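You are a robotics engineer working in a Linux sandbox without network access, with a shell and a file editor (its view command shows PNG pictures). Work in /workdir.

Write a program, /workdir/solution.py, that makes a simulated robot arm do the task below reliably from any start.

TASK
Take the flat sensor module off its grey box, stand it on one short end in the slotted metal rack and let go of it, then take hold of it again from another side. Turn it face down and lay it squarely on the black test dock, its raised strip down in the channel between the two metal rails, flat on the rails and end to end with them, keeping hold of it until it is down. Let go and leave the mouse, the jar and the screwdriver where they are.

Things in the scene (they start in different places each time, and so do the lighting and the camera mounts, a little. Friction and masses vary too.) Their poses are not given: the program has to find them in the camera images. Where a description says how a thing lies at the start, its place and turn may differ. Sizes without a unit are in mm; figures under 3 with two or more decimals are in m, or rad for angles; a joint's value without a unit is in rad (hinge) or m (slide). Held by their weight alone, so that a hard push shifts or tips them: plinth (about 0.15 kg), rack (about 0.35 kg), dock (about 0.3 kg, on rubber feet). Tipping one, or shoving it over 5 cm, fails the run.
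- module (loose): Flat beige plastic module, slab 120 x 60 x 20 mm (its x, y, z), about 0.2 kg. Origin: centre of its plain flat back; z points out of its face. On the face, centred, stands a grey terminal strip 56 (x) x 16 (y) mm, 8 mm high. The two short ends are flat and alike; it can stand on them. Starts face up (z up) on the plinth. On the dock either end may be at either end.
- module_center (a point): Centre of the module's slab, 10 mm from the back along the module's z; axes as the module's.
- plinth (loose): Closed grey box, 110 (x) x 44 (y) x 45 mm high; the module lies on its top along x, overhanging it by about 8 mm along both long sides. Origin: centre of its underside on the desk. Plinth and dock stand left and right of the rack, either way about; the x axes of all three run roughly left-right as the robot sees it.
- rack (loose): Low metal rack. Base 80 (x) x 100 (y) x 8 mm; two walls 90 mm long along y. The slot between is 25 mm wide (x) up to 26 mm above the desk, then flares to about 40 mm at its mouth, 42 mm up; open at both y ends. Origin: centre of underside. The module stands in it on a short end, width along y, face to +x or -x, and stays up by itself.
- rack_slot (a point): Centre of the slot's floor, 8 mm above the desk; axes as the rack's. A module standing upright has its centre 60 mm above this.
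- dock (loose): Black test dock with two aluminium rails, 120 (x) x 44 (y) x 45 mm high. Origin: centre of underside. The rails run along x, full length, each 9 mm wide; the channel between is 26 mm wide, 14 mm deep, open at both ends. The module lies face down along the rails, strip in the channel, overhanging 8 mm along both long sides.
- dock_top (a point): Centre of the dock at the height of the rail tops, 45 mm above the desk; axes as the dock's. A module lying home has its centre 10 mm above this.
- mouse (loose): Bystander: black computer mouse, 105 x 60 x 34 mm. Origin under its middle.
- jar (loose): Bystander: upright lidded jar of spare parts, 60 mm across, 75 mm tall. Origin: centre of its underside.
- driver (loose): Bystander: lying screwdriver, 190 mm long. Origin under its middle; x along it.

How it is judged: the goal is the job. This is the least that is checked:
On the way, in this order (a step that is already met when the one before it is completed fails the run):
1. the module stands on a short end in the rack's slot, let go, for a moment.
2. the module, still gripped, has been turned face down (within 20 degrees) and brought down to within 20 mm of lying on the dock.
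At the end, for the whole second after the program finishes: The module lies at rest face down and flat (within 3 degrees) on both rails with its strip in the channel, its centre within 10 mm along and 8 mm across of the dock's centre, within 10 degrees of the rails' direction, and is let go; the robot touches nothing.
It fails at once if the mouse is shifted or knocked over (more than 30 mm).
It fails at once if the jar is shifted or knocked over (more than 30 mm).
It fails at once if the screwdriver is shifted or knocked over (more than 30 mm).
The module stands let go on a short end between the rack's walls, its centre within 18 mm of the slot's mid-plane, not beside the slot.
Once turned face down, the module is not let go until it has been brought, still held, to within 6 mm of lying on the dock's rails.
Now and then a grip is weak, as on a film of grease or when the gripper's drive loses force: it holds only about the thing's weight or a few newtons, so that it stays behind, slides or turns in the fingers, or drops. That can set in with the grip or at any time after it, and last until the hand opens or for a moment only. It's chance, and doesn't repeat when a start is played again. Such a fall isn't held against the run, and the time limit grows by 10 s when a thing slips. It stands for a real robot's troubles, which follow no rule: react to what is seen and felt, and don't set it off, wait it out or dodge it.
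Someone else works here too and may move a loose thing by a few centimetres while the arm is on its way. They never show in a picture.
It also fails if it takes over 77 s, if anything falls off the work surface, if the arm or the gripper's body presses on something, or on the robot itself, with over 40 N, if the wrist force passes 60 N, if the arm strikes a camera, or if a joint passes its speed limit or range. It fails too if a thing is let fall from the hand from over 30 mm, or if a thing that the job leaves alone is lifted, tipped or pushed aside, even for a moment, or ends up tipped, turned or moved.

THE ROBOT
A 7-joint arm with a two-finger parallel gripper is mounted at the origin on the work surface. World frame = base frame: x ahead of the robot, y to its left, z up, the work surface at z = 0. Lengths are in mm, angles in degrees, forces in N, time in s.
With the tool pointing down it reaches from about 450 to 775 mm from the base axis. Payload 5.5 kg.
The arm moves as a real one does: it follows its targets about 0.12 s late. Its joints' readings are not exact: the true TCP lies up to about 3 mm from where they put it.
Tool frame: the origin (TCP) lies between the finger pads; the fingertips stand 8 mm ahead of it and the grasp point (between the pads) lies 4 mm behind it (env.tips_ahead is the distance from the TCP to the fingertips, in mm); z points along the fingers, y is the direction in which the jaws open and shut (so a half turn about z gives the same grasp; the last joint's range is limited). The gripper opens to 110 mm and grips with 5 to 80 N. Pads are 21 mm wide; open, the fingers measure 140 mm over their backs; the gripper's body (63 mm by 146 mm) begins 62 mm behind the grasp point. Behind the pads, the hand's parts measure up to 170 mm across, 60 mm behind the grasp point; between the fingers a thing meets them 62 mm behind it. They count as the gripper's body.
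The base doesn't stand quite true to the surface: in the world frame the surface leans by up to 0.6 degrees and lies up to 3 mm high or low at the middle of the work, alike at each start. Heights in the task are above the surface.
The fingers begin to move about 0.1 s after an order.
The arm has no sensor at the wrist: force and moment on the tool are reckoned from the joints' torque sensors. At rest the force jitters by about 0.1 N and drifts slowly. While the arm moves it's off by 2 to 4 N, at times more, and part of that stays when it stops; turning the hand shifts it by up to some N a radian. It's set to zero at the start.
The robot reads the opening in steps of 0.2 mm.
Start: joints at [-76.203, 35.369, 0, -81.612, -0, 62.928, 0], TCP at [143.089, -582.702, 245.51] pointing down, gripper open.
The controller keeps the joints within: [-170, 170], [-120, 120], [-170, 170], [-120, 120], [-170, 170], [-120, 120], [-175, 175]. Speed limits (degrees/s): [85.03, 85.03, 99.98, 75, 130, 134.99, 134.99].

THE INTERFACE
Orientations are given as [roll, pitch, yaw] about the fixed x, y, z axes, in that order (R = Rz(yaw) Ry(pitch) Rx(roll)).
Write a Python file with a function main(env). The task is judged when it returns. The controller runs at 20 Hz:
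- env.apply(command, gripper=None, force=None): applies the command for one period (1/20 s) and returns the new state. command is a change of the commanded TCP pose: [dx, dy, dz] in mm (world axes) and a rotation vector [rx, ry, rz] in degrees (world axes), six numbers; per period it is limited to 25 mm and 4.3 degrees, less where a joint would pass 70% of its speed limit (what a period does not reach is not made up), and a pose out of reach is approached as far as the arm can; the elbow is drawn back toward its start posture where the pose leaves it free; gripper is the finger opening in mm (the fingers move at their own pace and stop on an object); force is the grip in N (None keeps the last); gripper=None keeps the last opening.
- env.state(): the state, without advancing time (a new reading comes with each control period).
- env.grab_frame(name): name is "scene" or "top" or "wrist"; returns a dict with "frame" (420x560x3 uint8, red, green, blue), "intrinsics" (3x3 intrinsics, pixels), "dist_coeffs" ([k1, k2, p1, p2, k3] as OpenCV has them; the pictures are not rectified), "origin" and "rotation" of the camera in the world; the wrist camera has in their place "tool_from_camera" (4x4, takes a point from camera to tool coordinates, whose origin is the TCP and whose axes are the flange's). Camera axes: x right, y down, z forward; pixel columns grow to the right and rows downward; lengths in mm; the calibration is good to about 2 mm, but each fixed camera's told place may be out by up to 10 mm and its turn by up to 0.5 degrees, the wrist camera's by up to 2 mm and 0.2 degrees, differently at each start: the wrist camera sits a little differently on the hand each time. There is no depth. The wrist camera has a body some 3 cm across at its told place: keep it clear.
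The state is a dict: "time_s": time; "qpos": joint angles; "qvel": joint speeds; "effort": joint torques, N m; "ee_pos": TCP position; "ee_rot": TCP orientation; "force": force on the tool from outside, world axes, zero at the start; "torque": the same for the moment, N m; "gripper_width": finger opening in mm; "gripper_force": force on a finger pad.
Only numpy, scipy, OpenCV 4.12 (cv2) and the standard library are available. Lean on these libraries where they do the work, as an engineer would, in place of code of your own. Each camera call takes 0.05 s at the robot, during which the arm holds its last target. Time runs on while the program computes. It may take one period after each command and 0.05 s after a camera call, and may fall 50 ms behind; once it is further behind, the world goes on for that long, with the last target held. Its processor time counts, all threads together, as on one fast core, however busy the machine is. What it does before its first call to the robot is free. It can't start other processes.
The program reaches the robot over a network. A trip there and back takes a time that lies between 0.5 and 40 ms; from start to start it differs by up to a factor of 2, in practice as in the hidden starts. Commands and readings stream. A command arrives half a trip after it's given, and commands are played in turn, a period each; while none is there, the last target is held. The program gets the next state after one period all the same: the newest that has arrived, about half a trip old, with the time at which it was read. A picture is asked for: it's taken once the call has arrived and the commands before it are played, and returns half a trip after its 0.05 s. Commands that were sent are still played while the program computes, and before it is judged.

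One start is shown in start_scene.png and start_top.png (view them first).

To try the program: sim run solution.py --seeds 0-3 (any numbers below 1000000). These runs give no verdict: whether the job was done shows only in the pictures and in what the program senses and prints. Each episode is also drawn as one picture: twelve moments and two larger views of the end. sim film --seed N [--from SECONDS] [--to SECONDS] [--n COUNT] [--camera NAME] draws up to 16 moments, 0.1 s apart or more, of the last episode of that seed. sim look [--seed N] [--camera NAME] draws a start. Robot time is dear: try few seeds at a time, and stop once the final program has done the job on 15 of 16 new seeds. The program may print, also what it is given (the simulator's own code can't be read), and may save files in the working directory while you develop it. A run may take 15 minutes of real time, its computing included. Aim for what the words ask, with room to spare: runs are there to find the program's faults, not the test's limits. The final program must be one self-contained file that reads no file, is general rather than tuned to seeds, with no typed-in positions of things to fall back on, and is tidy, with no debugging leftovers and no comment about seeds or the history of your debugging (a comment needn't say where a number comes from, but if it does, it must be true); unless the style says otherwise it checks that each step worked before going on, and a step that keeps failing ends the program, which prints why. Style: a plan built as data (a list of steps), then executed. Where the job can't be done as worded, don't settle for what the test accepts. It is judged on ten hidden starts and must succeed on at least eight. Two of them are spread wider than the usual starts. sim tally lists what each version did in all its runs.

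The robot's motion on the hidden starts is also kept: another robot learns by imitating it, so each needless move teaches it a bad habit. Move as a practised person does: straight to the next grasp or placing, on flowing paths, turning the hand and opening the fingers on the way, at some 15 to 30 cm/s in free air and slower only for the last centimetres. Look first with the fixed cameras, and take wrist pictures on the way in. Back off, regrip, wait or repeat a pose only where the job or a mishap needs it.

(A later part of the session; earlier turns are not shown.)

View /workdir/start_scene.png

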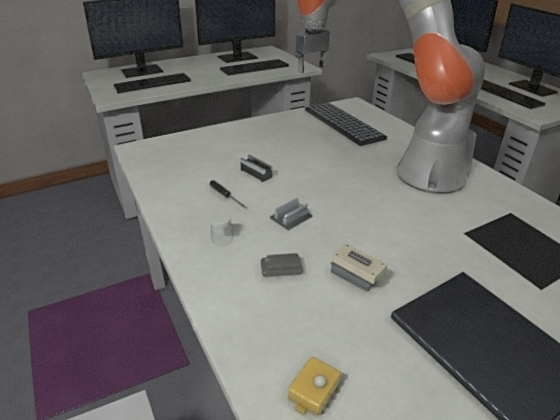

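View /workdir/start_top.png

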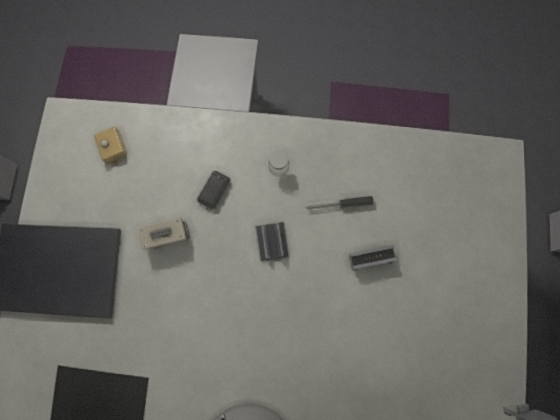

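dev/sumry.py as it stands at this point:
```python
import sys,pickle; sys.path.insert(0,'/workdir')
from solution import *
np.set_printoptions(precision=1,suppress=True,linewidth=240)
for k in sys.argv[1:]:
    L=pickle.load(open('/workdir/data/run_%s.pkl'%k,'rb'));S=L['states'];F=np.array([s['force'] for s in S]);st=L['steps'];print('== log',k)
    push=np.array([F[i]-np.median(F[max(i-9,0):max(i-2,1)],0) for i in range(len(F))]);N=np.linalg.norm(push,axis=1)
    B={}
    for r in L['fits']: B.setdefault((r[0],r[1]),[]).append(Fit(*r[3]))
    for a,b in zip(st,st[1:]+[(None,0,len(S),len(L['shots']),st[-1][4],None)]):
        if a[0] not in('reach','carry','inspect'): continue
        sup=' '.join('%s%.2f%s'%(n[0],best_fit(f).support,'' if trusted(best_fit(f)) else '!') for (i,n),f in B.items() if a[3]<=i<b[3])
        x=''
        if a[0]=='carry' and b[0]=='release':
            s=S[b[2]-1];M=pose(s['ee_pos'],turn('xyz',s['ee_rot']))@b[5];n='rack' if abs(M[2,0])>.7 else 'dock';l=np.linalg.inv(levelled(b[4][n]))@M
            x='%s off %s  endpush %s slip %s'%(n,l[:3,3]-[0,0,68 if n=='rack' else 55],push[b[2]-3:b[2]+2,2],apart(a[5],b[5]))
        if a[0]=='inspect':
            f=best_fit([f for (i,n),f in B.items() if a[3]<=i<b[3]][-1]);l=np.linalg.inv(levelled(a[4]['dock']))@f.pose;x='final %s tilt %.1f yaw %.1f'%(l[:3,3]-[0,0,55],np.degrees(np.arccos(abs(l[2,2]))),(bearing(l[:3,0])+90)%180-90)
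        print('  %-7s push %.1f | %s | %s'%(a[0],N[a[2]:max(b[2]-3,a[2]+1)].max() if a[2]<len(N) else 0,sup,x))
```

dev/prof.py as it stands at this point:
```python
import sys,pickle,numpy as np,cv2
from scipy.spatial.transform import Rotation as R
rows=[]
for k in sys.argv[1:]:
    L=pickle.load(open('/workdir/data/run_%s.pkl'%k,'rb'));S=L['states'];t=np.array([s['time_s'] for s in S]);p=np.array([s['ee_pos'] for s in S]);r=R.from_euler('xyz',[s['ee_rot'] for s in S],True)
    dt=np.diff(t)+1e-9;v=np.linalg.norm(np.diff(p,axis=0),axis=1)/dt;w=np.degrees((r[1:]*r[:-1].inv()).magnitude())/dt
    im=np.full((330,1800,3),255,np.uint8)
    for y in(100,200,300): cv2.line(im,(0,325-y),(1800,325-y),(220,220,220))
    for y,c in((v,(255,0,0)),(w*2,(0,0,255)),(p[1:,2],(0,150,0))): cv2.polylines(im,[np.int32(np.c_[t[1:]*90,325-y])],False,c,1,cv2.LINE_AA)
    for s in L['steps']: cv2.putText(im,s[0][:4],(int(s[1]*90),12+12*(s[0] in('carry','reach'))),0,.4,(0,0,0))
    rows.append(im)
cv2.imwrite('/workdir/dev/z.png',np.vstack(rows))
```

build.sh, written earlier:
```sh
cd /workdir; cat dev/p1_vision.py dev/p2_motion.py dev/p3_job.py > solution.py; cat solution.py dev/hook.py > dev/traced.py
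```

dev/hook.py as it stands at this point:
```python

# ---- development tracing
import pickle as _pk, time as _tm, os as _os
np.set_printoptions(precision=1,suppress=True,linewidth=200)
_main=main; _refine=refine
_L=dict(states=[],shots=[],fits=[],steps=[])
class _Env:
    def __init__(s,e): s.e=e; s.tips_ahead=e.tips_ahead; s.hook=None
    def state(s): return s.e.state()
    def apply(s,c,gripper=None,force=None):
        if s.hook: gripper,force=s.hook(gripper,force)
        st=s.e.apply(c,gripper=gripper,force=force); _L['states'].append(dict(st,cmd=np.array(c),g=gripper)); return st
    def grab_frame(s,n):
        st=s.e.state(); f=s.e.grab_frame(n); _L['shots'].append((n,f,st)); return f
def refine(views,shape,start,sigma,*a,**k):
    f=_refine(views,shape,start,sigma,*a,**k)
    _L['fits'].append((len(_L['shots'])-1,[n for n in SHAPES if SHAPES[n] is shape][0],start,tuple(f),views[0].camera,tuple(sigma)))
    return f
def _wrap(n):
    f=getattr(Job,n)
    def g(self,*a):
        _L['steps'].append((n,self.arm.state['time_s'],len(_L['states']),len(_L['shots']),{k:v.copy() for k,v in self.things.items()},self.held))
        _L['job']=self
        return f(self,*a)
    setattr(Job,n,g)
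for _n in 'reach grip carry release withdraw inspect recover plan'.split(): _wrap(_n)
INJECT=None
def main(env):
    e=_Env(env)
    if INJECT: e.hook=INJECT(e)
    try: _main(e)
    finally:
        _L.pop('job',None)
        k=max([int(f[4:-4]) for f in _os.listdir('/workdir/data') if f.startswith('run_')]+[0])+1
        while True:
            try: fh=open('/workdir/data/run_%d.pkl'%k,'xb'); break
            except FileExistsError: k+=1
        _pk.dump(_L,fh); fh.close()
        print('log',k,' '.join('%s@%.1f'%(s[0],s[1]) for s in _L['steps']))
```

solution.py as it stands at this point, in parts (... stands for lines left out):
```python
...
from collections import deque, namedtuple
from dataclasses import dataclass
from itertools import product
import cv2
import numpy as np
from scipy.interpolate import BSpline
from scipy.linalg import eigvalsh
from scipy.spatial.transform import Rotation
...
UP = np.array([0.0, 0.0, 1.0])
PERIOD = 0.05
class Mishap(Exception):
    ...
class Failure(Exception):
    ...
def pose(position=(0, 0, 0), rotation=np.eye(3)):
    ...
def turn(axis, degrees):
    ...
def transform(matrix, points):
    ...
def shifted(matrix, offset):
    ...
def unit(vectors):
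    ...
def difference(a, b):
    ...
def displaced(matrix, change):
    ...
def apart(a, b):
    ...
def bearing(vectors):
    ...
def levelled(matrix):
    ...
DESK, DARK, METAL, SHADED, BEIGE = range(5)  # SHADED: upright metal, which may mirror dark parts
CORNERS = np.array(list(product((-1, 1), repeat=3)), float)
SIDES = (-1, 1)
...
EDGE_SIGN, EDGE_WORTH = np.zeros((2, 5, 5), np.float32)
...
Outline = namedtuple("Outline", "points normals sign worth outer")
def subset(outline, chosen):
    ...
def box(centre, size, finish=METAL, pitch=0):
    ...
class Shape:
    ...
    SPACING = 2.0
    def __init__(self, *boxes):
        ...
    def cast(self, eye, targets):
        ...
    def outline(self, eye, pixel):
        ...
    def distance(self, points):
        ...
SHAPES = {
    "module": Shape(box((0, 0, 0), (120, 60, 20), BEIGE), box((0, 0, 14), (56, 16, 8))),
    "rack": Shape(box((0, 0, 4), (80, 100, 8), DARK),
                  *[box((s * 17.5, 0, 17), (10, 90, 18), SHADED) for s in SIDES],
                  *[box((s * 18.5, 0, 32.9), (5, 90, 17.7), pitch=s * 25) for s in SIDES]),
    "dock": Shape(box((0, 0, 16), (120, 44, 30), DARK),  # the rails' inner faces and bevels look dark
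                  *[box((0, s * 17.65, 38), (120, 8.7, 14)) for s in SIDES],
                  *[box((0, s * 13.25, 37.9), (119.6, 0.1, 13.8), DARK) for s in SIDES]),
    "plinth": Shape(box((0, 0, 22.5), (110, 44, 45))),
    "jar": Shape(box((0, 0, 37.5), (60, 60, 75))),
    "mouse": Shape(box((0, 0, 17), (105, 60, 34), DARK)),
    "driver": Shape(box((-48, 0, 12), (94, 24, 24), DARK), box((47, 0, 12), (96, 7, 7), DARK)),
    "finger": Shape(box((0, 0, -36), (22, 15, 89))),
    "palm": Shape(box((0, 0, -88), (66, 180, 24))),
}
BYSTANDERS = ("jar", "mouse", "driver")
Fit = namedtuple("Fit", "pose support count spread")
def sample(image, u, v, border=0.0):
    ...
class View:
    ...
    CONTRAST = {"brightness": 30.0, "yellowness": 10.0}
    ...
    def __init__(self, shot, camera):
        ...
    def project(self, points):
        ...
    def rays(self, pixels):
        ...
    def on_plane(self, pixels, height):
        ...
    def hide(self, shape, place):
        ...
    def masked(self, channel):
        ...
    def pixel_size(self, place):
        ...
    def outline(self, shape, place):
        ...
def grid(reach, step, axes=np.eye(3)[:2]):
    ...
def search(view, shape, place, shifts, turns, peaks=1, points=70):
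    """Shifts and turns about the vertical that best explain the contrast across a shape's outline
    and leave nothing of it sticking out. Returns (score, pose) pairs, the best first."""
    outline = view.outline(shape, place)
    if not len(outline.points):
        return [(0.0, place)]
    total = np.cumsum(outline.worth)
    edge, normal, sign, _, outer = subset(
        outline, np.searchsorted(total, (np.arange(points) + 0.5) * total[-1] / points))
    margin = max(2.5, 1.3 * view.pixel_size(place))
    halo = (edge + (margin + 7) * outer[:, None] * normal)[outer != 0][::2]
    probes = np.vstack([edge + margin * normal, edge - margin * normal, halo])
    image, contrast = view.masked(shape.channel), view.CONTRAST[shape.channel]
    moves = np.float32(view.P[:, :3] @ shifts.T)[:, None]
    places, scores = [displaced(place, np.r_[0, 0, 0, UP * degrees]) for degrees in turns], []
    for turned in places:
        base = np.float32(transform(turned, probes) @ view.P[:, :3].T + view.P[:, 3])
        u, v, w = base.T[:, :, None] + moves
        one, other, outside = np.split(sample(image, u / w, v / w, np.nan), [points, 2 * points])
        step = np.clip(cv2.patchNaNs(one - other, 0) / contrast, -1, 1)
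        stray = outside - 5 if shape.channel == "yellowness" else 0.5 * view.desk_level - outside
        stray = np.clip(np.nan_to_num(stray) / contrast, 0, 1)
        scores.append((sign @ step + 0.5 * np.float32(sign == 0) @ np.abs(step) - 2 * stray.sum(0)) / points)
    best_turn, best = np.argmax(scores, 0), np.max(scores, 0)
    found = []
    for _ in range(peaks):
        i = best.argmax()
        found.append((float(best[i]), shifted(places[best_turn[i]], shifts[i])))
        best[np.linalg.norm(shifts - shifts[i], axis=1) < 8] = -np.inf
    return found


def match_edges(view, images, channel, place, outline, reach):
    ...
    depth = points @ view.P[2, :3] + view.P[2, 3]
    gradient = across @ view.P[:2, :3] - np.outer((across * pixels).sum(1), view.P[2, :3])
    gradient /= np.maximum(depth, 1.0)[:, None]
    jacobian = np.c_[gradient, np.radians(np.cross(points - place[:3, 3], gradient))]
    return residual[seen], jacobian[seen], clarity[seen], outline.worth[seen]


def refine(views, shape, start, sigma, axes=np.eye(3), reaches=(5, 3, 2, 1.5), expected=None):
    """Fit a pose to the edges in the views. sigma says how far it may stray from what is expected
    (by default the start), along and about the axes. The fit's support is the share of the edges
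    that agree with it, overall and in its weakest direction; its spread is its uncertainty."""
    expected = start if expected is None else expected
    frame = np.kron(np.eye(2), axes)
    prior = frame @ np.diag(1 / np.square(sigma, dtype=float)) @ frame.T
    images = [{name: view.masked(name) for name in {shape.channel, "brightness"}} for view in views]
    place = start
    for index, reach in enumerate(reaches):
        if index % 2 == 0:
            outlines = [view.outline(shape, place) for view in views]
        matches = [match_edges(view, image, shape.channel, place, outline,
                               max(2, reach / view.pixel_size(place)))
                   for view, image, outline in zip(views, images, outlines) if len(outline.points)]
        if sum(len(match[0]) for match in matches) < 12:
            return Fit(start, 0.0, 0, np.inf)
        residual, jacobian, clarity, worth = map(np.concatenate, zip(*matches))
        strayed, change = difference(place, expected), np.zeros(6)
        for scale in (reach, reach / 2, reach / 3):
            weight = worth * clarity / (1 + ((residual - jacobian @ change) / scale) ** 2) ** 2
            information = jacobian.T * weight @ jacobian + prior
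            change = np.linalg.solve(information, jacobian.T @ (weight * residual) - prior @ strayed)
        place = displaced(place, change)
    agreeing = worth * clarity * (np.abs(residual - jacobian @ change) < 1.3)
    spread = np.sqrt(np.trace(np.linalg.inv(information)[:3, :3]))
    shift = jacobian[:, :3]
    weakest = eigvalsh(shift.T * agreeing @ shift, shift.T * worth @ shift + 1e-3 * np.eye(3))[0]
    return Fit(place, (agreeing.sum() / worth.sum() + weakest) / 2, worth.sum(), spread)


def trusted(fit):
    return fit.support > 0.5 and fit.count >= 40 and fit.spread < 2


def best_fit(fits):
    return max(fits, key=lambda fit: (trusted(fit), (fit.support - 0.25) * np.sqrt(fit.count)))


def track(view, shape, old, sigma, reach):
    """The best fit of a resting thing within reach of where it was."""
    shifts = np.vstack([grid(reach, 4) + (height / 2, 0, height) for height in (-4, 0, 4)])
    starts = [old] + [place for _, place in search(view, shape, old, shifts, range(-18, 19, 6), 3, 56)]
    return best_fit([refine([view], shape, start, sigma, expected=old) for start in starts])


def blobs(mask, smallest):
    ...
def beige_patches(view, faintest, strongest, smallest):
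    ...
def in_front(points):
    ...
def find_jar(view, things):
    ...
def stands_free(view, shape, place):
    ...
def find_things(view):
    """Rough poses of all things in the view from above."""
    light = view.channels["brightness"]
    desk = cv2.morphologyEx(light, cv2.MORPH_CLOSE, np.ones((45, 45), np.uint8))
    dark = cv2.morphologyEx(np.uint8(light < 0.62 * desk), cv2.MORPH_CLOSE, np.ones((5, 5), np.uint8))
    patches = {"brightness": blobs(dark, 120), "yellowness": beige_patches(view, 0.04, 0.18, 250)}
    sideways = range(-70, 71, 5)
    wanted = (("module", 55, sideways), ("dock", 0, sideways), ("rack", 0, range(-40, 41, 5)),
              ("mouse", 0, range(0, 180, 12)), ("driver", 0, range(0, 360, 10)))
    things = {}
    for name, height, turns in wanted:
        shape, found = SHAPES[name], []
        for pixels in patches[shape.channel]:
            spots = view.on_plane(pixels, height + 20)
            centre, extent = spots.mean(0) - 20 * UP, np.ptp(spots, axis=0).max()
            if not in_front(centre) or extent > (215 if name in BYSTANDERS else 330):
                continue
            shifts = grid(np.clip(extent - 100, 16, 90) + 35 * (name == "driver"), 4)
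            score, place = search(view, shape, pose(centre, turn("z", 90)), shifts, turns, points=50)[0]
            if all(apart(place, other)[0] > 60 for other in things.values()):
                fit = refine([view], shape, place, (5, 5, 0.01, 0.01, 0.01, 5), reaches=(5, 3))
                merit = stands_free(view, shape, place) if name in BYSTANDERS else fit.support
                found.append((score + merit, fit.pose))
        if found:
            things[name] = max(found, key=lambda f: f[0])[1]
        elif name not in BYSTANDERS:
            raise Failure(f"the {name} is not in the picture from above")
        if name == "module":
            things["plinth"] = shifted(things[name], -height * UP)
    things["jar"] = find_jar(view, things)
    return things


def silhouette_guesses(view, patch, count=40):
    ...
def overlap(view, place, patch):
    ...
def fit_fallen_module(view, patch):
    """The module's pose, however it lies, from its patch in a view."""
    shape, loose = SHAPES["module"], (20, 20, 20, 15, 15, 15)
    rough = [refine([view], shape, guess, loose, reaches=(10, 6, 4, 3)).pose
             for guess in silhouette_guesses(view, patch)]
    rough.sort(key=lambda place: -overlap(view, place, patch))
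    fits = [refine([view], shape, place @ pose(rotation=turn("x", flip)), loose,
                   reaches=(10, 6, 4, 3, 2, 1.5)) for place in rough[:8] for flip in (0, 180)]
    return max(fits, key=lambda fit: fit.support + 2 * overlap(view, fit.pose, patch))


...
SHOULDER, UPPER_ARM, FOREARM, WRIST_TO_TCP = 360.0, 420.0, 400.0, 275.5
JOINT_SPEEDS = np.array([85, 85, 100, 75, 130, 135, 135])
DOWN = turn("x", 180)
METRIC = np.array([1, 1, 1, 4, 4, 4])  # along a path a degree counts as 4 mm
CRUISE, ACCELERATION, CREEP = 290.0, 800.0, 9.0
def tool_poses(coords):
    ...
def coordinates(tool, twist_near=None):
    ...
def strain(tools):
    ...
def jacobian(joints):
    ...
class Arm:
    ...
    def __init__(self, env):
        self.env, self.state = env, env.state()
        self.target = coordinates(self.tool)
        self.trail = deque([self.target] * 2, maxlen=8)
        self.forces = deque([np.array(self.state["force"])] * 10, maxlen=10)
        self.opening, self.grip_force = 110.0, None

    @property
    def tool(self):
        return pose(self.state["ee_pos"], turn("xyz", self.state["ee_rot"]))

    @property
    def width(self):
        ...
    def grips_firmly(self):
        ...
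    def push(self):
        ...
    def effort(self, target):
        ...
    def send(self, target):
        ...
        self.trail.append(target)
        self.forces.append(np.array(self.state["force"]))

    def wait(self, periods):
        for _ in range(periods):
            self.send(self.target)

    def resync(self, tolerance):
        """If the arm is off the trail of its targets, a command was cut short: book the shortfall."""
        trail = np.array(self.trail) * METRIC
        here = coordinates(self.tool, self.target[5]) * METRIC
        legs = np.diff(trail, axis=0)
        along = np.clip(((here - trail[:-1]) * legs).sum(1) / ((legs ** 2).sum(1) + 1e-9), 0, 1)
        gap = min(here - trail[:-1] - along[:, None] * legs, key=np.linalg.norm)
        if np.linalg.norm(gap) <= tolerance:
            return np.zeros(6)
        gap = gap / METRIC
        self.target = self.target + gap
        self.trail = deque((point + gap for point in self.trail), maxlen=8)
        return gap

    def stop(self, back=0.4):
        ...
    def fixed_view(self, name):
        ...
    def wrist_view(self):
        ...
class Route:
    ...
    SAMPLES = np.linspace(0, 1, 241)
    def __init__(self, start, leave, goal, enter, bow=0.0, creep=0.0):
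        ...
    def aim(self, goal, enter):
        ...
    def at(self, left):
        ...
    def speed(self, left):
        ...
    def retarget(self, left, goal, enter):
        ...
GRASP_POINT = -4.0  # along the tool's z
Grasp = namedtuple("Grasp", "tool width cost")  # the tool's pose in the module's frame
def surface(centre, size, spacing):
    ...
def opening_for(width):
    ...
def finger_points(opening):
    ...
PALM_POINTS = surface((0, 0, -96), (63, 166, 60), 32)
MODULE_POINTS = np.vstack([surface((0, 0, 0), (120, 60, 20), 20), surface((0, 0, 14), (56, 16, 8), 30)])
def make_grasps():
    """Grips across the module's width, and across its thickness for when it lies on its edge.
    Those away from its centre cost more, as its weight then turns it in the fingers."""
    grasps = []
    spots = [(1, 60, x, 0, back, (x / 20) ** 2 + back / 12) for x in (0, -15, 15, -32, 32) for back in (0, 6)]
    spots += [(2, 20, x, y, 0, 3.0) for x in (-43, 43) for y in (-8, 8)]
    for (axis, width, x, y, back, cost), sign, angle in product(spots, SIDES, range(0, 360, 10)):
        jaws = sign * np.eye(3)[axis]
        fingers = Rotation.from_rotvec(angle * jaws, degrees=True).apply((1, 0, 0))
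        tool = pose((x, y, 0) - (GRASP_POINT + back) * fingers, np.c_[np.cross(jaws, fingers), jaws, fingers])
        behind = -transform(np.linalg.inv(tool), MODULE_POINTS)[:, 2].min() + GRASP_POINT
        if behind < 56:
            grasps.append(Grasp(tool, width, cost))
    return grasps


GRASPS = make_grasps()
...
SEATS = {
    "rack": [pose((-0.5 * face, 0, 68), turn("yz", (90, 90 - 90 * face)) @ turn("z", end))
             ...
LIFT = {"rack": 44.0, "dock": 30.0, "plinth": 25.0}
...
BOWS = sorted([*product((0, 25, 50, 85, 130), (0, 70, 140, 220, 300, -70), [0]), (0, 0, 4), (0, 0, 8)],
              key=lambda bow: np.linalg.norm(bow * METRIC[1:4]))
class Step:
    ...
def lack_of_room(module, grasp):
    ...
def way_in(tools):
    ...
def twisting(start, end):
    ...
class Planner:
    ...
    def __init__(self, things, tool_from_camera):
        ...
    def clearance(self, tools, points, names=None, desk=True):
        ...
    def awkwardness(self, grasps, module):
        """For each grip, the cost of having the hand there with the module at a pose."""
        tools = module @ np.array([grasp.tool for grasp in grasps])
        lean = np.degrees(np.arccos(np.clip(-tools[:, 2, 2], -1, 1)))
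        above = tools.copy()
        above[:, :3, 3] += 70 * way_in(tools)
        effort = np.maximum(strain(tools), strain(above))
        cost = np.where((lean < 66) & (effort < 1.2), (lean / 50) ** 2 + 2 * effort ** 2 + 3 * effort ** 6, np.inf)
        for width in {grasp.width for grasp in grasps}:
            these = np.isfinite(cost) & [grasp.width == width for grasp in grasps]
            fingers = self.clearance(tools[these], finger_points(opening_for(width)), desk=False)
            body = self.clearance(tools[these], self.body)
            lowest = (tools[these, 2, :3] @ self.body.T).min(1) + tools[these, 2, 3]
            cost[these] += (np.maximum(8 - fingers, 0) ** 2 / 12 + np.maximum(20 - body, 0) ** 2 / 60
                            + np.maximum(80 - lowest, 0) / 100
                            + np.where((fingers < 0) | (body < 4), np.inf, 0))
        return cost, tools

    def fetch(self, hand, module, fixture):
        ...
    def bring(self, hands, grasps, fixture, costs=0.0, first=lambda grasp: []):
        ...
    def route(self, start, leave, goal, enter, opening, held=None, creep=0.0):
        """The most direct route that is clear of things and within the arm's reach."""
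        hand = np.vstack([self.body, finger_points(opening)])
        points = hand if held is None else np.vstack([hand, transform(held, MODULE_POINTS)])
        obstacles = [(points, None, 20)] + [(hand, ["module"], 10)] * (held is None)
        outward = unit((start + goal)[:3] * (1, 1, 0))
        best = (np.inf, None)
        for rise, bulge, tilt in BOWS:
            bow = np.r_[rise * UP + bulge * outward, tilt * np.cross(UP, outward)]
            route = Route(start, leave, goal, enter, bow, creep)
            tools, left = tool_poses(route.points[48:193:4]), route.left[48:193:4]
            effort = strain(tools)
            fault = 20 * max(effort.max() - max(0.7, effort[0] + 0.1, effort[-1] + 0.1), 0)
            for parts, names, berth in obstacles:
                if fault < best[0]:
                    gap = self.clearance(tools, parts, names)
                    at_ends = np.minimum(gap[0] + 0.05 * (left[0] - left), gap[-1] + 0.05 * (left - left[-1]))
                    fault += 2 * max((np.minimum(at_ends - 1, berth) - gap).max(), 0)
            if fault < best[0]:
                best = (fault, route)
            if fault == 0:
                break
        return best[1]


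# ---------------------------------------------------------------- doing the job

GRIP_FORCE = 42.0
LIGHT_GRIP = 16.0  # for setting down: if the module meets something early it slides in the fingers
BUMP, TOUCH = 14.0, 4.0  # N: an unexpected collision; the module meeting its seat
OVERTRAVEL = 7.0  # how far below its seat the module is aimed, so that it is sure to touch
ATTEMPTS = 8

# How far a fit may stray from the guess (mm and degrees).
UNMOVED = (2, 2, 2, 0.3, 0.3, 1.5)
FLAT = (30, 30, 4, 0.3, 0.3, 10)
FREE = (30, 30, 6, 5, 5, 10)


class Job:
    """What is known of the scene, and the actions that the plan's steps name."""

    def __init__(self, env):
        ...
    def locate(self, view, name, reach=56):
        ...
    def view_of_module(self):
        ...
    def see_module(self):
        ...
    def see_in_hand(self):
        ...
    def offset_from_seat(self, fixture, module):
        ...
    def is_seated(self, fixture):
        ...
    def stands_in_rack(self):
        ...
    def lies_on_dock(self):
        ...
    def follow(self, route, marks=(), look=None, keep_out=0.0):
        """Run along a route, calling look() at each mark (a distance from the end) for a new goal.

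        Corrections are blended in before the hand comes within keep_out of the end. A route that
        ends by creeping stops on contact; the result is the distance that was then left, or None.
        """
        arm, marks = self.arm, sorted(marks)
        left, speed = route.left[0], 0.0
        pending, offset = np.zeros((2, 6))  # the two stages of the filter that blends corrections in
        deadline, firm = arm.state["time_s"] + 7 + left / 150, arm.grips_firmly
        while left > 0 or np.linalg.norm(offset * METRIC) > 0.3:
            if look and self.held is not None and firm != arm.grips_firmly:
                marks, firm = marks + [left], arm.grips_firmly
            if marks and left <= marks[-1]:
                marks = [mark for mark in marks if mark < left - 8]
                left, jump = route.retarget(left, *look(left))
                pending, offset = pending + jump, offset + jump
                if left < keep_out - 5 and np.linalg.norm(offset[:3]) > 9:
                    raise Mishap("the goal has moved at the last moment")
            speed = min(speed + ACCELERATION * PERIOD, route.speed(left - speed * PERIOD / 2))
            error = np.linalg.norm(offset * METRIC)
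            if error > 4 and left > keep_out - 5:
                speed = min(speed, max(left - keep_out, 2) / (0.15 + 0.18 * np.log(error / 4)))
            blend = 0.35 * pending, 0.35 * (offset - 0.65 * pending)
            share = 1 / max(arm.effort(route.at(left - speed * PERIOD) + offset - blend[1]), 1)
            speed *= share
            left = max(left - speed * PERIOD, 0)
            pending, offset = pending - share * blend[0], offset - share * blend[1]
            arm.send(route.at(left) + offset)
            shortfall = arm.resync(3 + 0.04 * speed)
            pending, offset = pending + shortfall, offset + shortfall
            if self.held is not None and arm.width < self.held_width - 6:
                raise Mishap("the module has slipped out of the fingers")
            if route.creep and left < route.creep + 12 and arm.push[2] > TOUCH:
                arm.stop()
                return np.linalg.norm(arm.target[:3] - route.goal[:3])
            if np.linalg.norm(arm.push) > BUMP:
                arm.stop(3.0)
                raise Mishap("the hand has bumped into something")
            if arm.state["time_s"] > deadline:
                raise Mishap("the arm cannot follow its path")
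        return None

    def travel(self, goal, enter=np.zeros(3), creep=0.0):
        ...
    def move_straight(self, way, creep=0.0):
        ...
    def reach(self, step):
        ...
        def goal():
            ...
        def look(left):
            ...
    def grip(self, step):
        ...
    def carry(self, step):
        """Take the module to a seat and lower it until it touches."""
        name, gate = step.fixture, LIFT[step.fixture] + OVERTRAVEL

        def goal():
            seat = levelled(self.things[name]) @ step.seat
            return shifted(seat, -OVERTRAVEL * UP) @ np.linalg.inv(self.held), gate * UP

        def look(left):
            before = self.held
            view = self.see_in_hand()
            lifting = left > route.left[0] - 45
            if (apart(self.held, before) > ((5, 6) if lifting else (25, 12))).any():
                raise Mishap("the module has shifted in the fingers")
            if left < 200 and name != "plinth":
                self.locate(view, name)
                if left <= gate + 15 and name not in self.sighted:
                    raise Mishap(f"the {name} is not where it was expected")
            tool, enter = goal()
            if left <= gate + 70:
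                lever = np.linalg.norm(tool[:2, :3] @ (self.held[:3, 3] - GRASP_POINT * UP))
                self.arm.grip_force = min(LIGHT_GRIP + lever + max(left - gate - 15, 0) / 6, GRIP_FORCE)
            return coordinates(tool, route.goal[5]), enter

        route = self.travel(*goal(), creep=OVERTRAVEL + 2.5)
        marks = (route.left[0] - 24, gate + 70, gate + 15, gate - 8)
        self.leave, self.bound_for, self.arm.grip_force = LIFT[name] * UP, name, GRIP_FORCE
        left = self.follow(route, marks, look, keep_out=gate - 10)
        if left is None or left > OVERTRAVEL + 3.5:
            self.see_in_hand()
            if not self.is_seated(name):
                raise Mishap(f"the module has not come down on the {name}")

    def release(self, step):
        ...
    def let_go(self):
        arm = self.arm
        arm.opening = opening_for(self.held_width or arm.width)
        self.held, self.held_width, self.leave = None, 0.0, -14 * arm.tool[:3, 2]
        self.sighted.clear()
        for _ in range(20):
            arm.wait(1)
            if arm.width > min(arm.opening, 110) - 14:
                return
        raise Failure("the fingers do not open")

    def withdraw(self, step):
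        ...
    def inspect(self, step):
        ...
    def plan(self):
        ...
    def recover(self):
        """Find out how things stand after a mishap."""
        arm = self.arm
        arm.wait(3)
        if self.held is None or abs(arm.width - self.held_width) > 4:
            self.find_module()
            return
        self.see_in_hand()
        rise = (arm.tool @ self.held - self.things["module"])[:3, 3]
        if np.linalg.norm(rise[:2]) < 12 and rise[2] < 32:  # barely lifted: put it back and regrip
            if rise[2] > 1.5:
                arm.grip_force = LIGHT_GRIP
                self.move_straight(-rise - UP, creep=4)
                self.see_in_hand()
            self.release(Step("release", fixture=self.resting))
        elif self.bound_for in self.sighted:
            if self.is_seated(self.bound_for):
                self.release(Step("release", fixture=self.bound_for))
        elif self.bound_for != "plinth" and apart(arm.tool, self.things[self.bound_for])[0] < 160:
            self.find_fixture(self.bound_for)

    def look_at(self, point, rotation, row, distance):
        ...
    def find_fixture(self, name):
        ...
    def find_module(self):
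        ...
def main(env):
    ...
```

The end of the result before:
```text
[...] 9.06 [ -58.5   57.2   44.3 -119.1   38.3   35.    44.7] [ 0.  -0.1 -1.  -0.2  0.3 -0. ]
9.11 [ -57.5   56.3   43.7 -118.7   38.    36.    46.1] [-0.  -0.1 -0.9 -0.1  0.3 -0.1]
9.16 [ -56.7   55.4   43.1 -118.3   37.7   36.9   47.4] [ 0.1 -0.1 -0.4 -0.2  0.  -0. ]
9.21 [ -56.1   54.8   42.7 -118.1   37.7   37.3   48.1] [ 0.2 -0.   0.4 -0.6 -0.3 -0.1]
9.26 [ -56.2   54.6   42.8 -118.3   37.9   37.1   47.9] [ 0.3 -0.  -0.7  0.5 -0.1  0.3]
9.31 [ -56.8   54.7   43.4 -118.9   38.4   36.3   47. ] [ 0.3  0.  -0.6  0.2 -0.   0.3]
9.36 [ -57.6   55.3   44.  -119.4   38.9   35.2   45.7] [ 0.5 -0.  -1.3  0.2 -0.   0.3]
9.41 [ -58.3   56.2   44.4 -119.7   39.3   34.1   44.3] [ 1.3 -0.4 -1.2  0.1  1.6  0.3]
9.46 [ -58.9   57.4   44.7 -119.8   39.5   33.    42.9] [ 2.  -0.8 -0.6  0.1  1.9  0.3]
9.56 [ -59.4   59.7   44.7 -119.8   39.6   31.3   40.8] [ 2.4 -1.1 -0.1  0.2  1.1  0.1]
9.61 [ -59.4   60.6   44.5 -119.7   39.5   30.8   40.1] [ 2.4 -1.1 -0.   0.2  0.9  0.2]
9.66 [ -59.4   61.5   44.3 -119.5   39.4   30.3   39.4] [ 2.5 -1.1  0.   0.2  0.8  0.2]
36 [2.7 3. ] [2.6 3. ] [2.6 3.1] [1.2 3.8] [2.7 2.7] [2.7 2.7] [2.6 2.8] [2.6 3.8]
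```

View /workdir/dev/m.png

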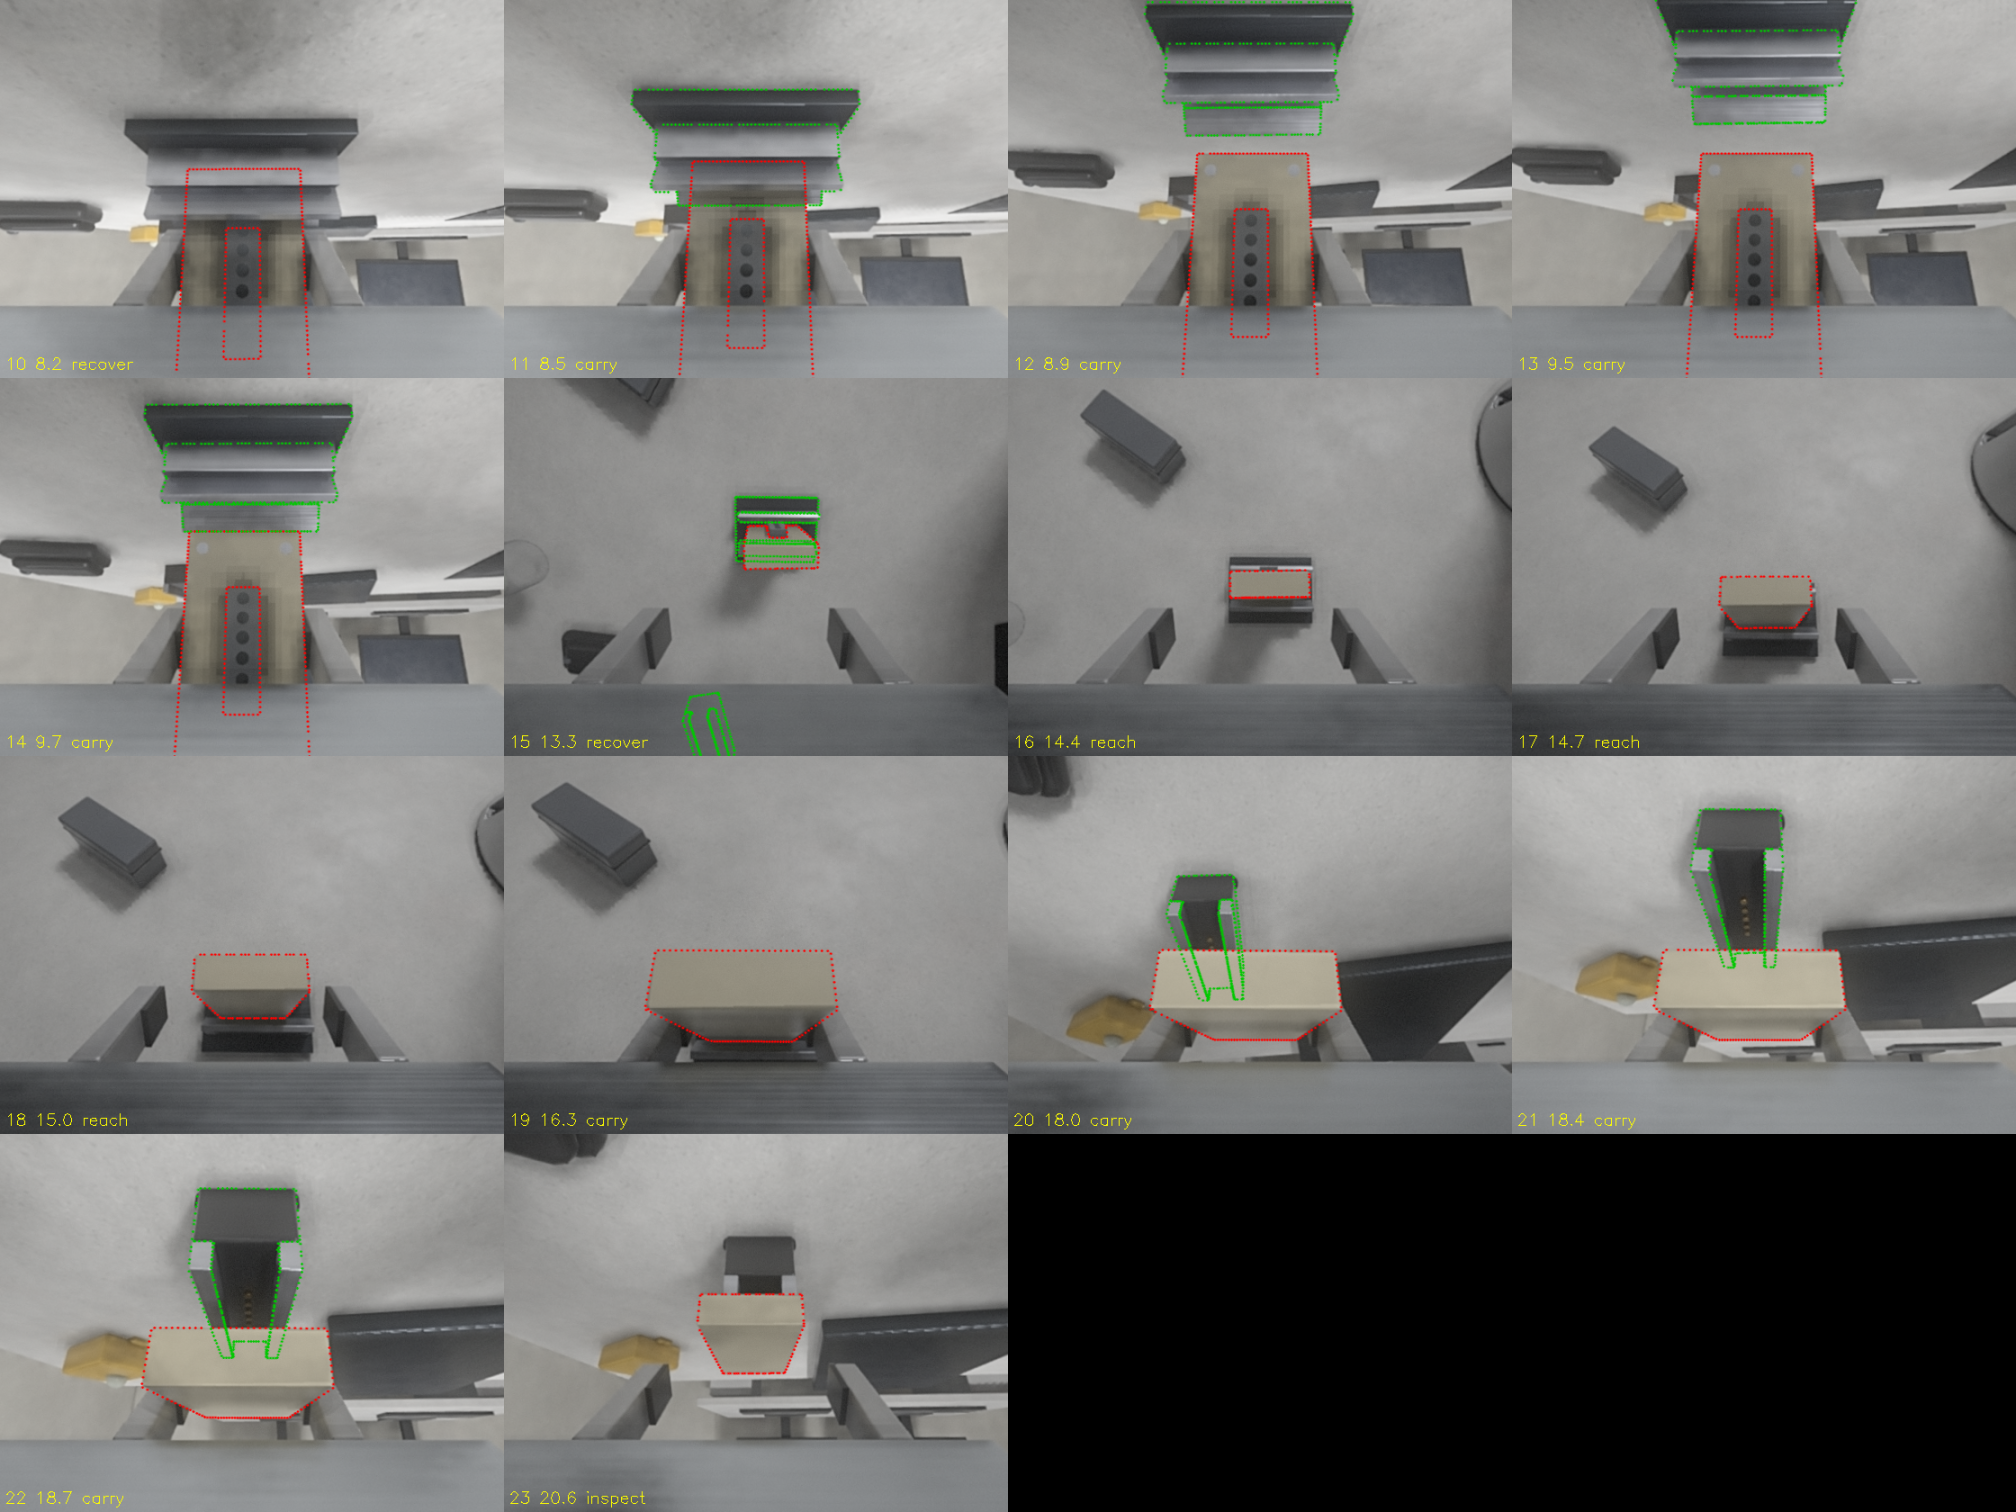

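```bash
cd /workdir && python3 - <<'E'
def edit(p,*pairs):
    s=open(p).read()
    for a,b in pairs:
        assert s.count(a)==1,(a,s.count(a)); s=s.replace(a,b)
    open(p,'w').write(s)
edit('dev/p1_vision.py',
('''        scores.append((sign @ step + 0.5 * np.float32(sign == 0) @ np.abs(step) - 2 * stray.sum(0)) / points)
''','''        agreement = sign @ step + 0.5 * np.float32(sign == 0) @ np.abs(step)
        scores.append((agreement - 2 * stray.sum(0)) / points)
'''),
('def refine(views, shape,','def refine(view, shape,'),
('to the edges in the views. sigma','to the edges in the view. sigma'),
('''    images = [{name: view.masked(name) for name in {shape.channel, "brightness"}} for view in views]
''','''    images = {name: view.masked(name) for name in {shape.channel, "brightness"}}
'''),
('''            outlines = [view.outline(shape, place) for view in views]
        matches = [match_edges(view, image, shape.channel, place, outline,
                               max(2, reach / view.pixel_size(place)))
                   for view, image, outline in zip(views, images, outlines) if len(outline.points)]
        if sum(len(match[0]) for match in matches) < 12:
            return Fit(start, 0.0, 0, np.inf)
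        residual, jacobian, clarity, worth = map(np.concatenate, zip(*matches))
''','''            outline = view.outline(shape, place)
        if not len(outline.points):
            return unseen
        residual, jacobian, clarity, worth = match_edges(
            view, images, shape.channel, place, outline, max(2, reach / view.pixel_size(place)))
        if len(residual) < 12:
            return unseen
'''),
('''    place = start
    for index''','''    place, unseen = start, Fit(start, 0.0, 0, np.inf)
    for index'''),
('''def best_fit(fits):
    return max(fits, key=lambda fit: (trusted(fit), (fit.support - 0.25) * np.sqrt(fit.count)))


''',''),
('''    return best_fit([refine([view], shape, start, sigma, expected=old) for start in starts])
''','''    return max((refine(view, shape, start, sigma, expected=old) for start in starts),
               key=lambda fit: (trusted(fit), (fit.support - 0.25) * np.sqrt(fit.count)))
'''))
edit('dev/p2_motion.py',
('def resync(self, tolerance):','def resync(self):'),
('''        if np.linalg.norm(gap) <= tolerance:
''','''        if np.linalg.norm(gap) <= 0.8 + 0.35 * np.linalg.norm(legs, axis=1).max():
'''),
('''        self.forces = deque([np.array(self.state["force"])] * 10, maxlen=10)
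        self.opening, self.grip_force = 110.0, None
''','''        self.opening, self.grip_force = 110.0, None
        self.tare()

    def tare(self):
        """Take the present force on the tool as that of no contact."""
        self.forces = deque([np.array(self.state["force"])] * 10, maxlen=10)
'''),
('''        above = tools.copy()
        above[:, :3, 3] += 70 * way_in(tools)
        effort = np.maximum(strain(tools), strain(above))
        cost = np.where((lean < 66) & (effort < 1.2), (lean / 50) ** 2 + 2 * effort ** 2 + 3 * effort ** 6, np.inf)
''','''        backed_off, lifted = tools.copy(), tools.copy()
        backed_off[:, :3, 3] += 70 * way_in(tools)
        lifted[:, :3, 3] += 45 * UP
        effort = np.max([strain(tools), strain(backed_off), strain(lifted) - 0.2], axis=0)
        cost = (lean / 50) ** 2 + 2 * effort ** 2 + 3 * effort ** 6
        cost[(lean > 66) | (effort > 1.2)] = np.inf
'''),
('''    spots = [(1, 60, x, 0, back, (x / 20) ** 2 + back / 12) for x in (0, -15, 15, -32, 32) for back in (0, 6)]
''','''    spots = [(1, 60, x, 0, back, (x / 20) ** 2 + back / 12)
             for x in (0, -15, 15, -32, 32) for back in (0, 6)]
'''),
('''        tool = pose((x, y, 0) - (GRASP_POINT + back) * fingers, np.c_[np.cross(jaws, fingers), jaws, fingers])
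''','''        rotation = np.c_[np.cross(jaws, fingers), jaws, fingers]
        tool = pose((x, y, 0) - (GRASP_POINT + back) * fingers, rotation)
'''),
('''                    at_ends = np.minimum(gap[0] + 0.05 * (left[0] - left), gap[-1] + 0.05 * (left - left[-1]))
                    fault += 2 * max((np.minimum(at_ends - 1, berth) - gap).max(), 0)
''','''                    wanted = np.minimum(gap[0] + (left[0] - left) / 20, gap[-1] + (left - left[-1]) / 20)
                    fault += 2 * max((np.minimum(wanted - 1, berth) - gap).max(), 0)
'''))
edit('dev/p3_job.py',
('arm.resync(3 + 0.04 * speed)','arm.resync()'),
('''ATTEMPTS = 8
''','''ATTEMPTS = 8

# How early a touch still counts as being seated: the rack's walls already guide the module there.
EARLY = {"rack": 11.0, "dock": 3.5, "plinth": 3.5}
'''),
('            if left <= gate + 70:\n','            if left <= gate + 70 and not lifting:\n'),
('''        if left is None or left > OVERTRAVEL + 3.5:
            self.see_in_hand()
            if not self.is_seated(name):
                raise Mishap(f"the module has not come down on the {name}")
''','''        if left is None or left > OVERTRAVEL + EARLY[name]:
            self.see_in_hand()
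            if not self.is_seated(name):
                raise Mishap(f"the module has not come down on the {name}")
        else:  # an early touch means that it has crept down in the fingers
            self.held = shifted(self.held, -max(left - OVERTRAVEL - 2, 0) * self.arm.tool[2, :3])
'''),
('''            if arm.width > min(arm.opening, 110) - 14:
                return
''','''            if arm.width > min(arm.opening, 110) - 14:
                arm.tare()
                return
'''),
('''        arm.wait(3)
        if self.held is None''','''        arm.wait(3)
        arm.tare()
        if self.held is None'''))
E
sed -i 's/refine(\[view\], /refine(view, /' dev/p1_vision.py dev/p2_motion.py dev/p3_job.py; sed -i 's/views\[0\].camera/views.camera/' dev/hook.py; sh dev/build.sh; grep -n -A2 "refine(" solution.py | grep -B1 -A1 "reaches=(10, 6, 4, 3, 2"; awk 'length>108{print FNR": "length}' solution.py
export OMP_NUM_THREADS=1; python3 dev/kin2.py 168; python3 dev/kin.py 300 | awk '$3>0 || /no grip|cannot/'
```

```text
486:    fits = [refine(view, shape, place @ pose(rotation=turn("x", flip)), loose,
487-                   reaches=(10, 6, 4, 3, 2, 1.5)) for place in rough[:8] for flip in (0, 180)]
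488-    return max(fits, key=lambda fit: fit.support + 2 * overlap(view, fit.pose, patch))
6 18.7s 0 q4 -118 q6 25..91 q7 145 q3 50 [21.  4.  9. 12.] 30/64 60/70 40/70 50/81 [620. 221. -26.] [434.  36. -19.] [ 640. -151.   -9.] 
18 15.5s 0 q4 -99 q6 34..75 q7 120 q3 39 [29.  4.  9. 16.] 50/78 40/100 50/100 40/89 [ 669. -301.  -11.] [ 574. -121.   11.] [625. 153.  -0.] 
55 15.4s 0 q4 -110 q6 41..86 q7 131 q3 33 [41.  2. 39. 16.] 40/67 50/71 50/71 40/105 [ 487. -217.  -23.] [630.  -1. -18.] [509. 268.  15.] 
62 16.2s 0 q4 -113 q6 27..72 q7 140 q3 40 [20.  3. 18. 16.] 40/94 50/79 50/79 40/104 [ 638. -181.    4.] [470.  84. -10.] [638. 168.  14.] 
64 16.2s 0 q4 -114 q6 18..62 q7 136 q3 34 [36.  3. 18. 16.] 40/102 50/96 50/96 40/94 [ 546. -247.   13.] [463.  97.   7.] [640. 158.   5.] 
81 15.6s 0 q4 -111 q6 27..62 q7 127 q3 33 [26.  2. 15. 16.] 40/83 50/86 40/86 50/73 [ 476. -307.   -6.] [461. -71.  -3.] [637. 137. -16.] 
84 17.2s 0 q4 -115 q6 35..80 q7 134 q3 25 [14.  5.  9. 16.] 50/103 40/85 40/85 50/79 [569. 232.  13.] [728.  20.  -5.] [ 460. -191.  -11.] 
85 17.6s 1 q4 -114 q6 23..78 q7 127 q3 39 [31.  8. 17. 16.] 40/264 50/254 50/254 40/275 [ 494. -228.   -5.] [539.  -3. -15.] [400. 314.   6.] 
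93 16.1s 0 q4 -110 q6 26..79 q7 140 q3 41 [36.  3. 18. 16.] 40/93 50/75 50/75 40/84 [ 593. -324.    4.] [501. 105. -14.] [645. 137.  -5.] 
129 16.8s 0 q4 -118 q6 1..62 q7 141 q3 44 [21.  4.  9. 12.] 30/130 60/74 40/74 50/83 [ 529. -172.   40.] [426.  41. -16.] [612. 313.  -6.] 
152 17.3s 1 q4 -108 q6 28..80 q7 132 q3 37 [31.  8. 17. 16.] 40/257 50/279 50/279 40/264 [ 444. -257.  -12.] [558. -66.   9.] [423. 264.  -5.] 
[15. 17. 19.]
25 19.3s 7 q4 -119 q6 10..80 q7 149 q3 58 [ 7. -1.  7. 10.] 30/97 60/69 50/69 40/79 [585. 331.   8.] [459. 111. -21.] [ 502. -148.  -10.] 
39 17.4s 2 q4 -115 q6 19..100 q7 131 q3 42 [31.  8. 18. 16.] 40/238 50/272 50/272 40/248 [ 475. -199.  -31.] [509.  45.   3.] [511. 289. -21.] 
91 17.7s 1 q4 -114 q6 32..84 q7 141 q3 36 [21.  8.  9. 16.] 40/287 50/279 40/279 50/284 [ 425. -189.   18.] [447.  92.   9.] [475. 309.  14.] 
175 18.4s 5 q4 -119 q6 17..78 q7 151 q3 48 [29.  8. 17. 14.] 40/117 50/69 50/69 40/81 [408. 201.  27.] [ 572. -111.  -20.] [ 456. -312.   -9.] 
188 20.3s 15 q4 -119 q6 17..90 q7 151 q3 52 [38.  8. 18. 16.] 40/121 50/73 60/73 30/88 [382. 239.  32.] [513.   0. -17.] [ 591. -343.   -1.] 
223 18.8s 3 q4 -119 q6 11..76 q7 143 q3 41 [24.  4. 14. 12.] 30/245 60/288 50/288 40/274 [582. 358. -24.] [ 447. -102.   19.] [ 455. -300.    5.] 
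258 19.6s 7 q4 -119 q6 -6..65 q7 130 q3 38 [21.  4.  9. 14.] 30/234 60/286 40/286 50/280 [420. 374. -35.] [448.  44.  17.] [ 592. -292.   11.] 
[15. 18. 20.]
```

```bash
cd /workdir && sed -i 's/^                   reaches=(10, 6, 4, 3, 2, 1.5)) for place/                   reaches=(10, 6, 4, 3, 2, 1.5)) for place/' dev/p2_motion.py && sh dev/build.sh && sim run dev/traced.py --seeds 129,124 && python3 dev/sumry.py 37 38; python3 dev/prof.py 37 38
```

```text
seed 129: ran (21.73 s, 0.55 s of it while the program computed)
  peaks (forces smoothed over 0.04 s; joint_speed as a share of its limit): {'wrist_N': 16.22, 'joint_speed': 0.65}
  printed:
    11.4 s: the module is not where it was expected
    The module lies face down on the dock.
    log 38 plan@0.0 reach@0.0 grip@4.0 carry@4.3 release@8.3 reach@8.6 recover@11.4 plan@12.9 reach@12.9 grip@15.3 carry@15.6 release@19.5 withdraw@19.7 inspect@20.4
seed 124: ran (19.09 s, 0.21 s of it while the program computed)
  peaks (forces smoothed over 0.04 s; joint_speed as a share of its limit): {'wrist_N': 9.02, 'joint_speed': 0.62}
  printed:
    The module lies face down on the dock.
    log 37 plan@0.0 reach@0.0 grip@5.1 carry@5.4 release@8.8 reach@9.0 grip@11.5 carry@11.8 release@16.9 withdraw@17.1 inspect@17.7
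seed 124 drawn, picture: /workdir/pics/film_40_124.png
seed 129 drawn, picture: /workdir/pics/film_40_129.png
2 run
== log 37
Traceback (most recent call last):
  File "/workdir/dev/sumry.py", line 11, in <module>
    sup=' '.join('%s%.2f%s'%(n[0],best_fit(f).support,'' if trusted(best_fit(f)) else '!') for (i,n),f in B.items() if a[3]<=i<b[3])
  File "/workdir/dev/sumry.py", line 11, in <genexpr>
    sup=' '.join('%s%.2f%s'%(n[0],best_fit(f).support,'' if trusted(best_fit(f)) else '!') for (i,n),f in B.items() if a[3]<=i<b[3])
                                  ^^^^^^^^
NameError: name 'best_fit' is not defined
```

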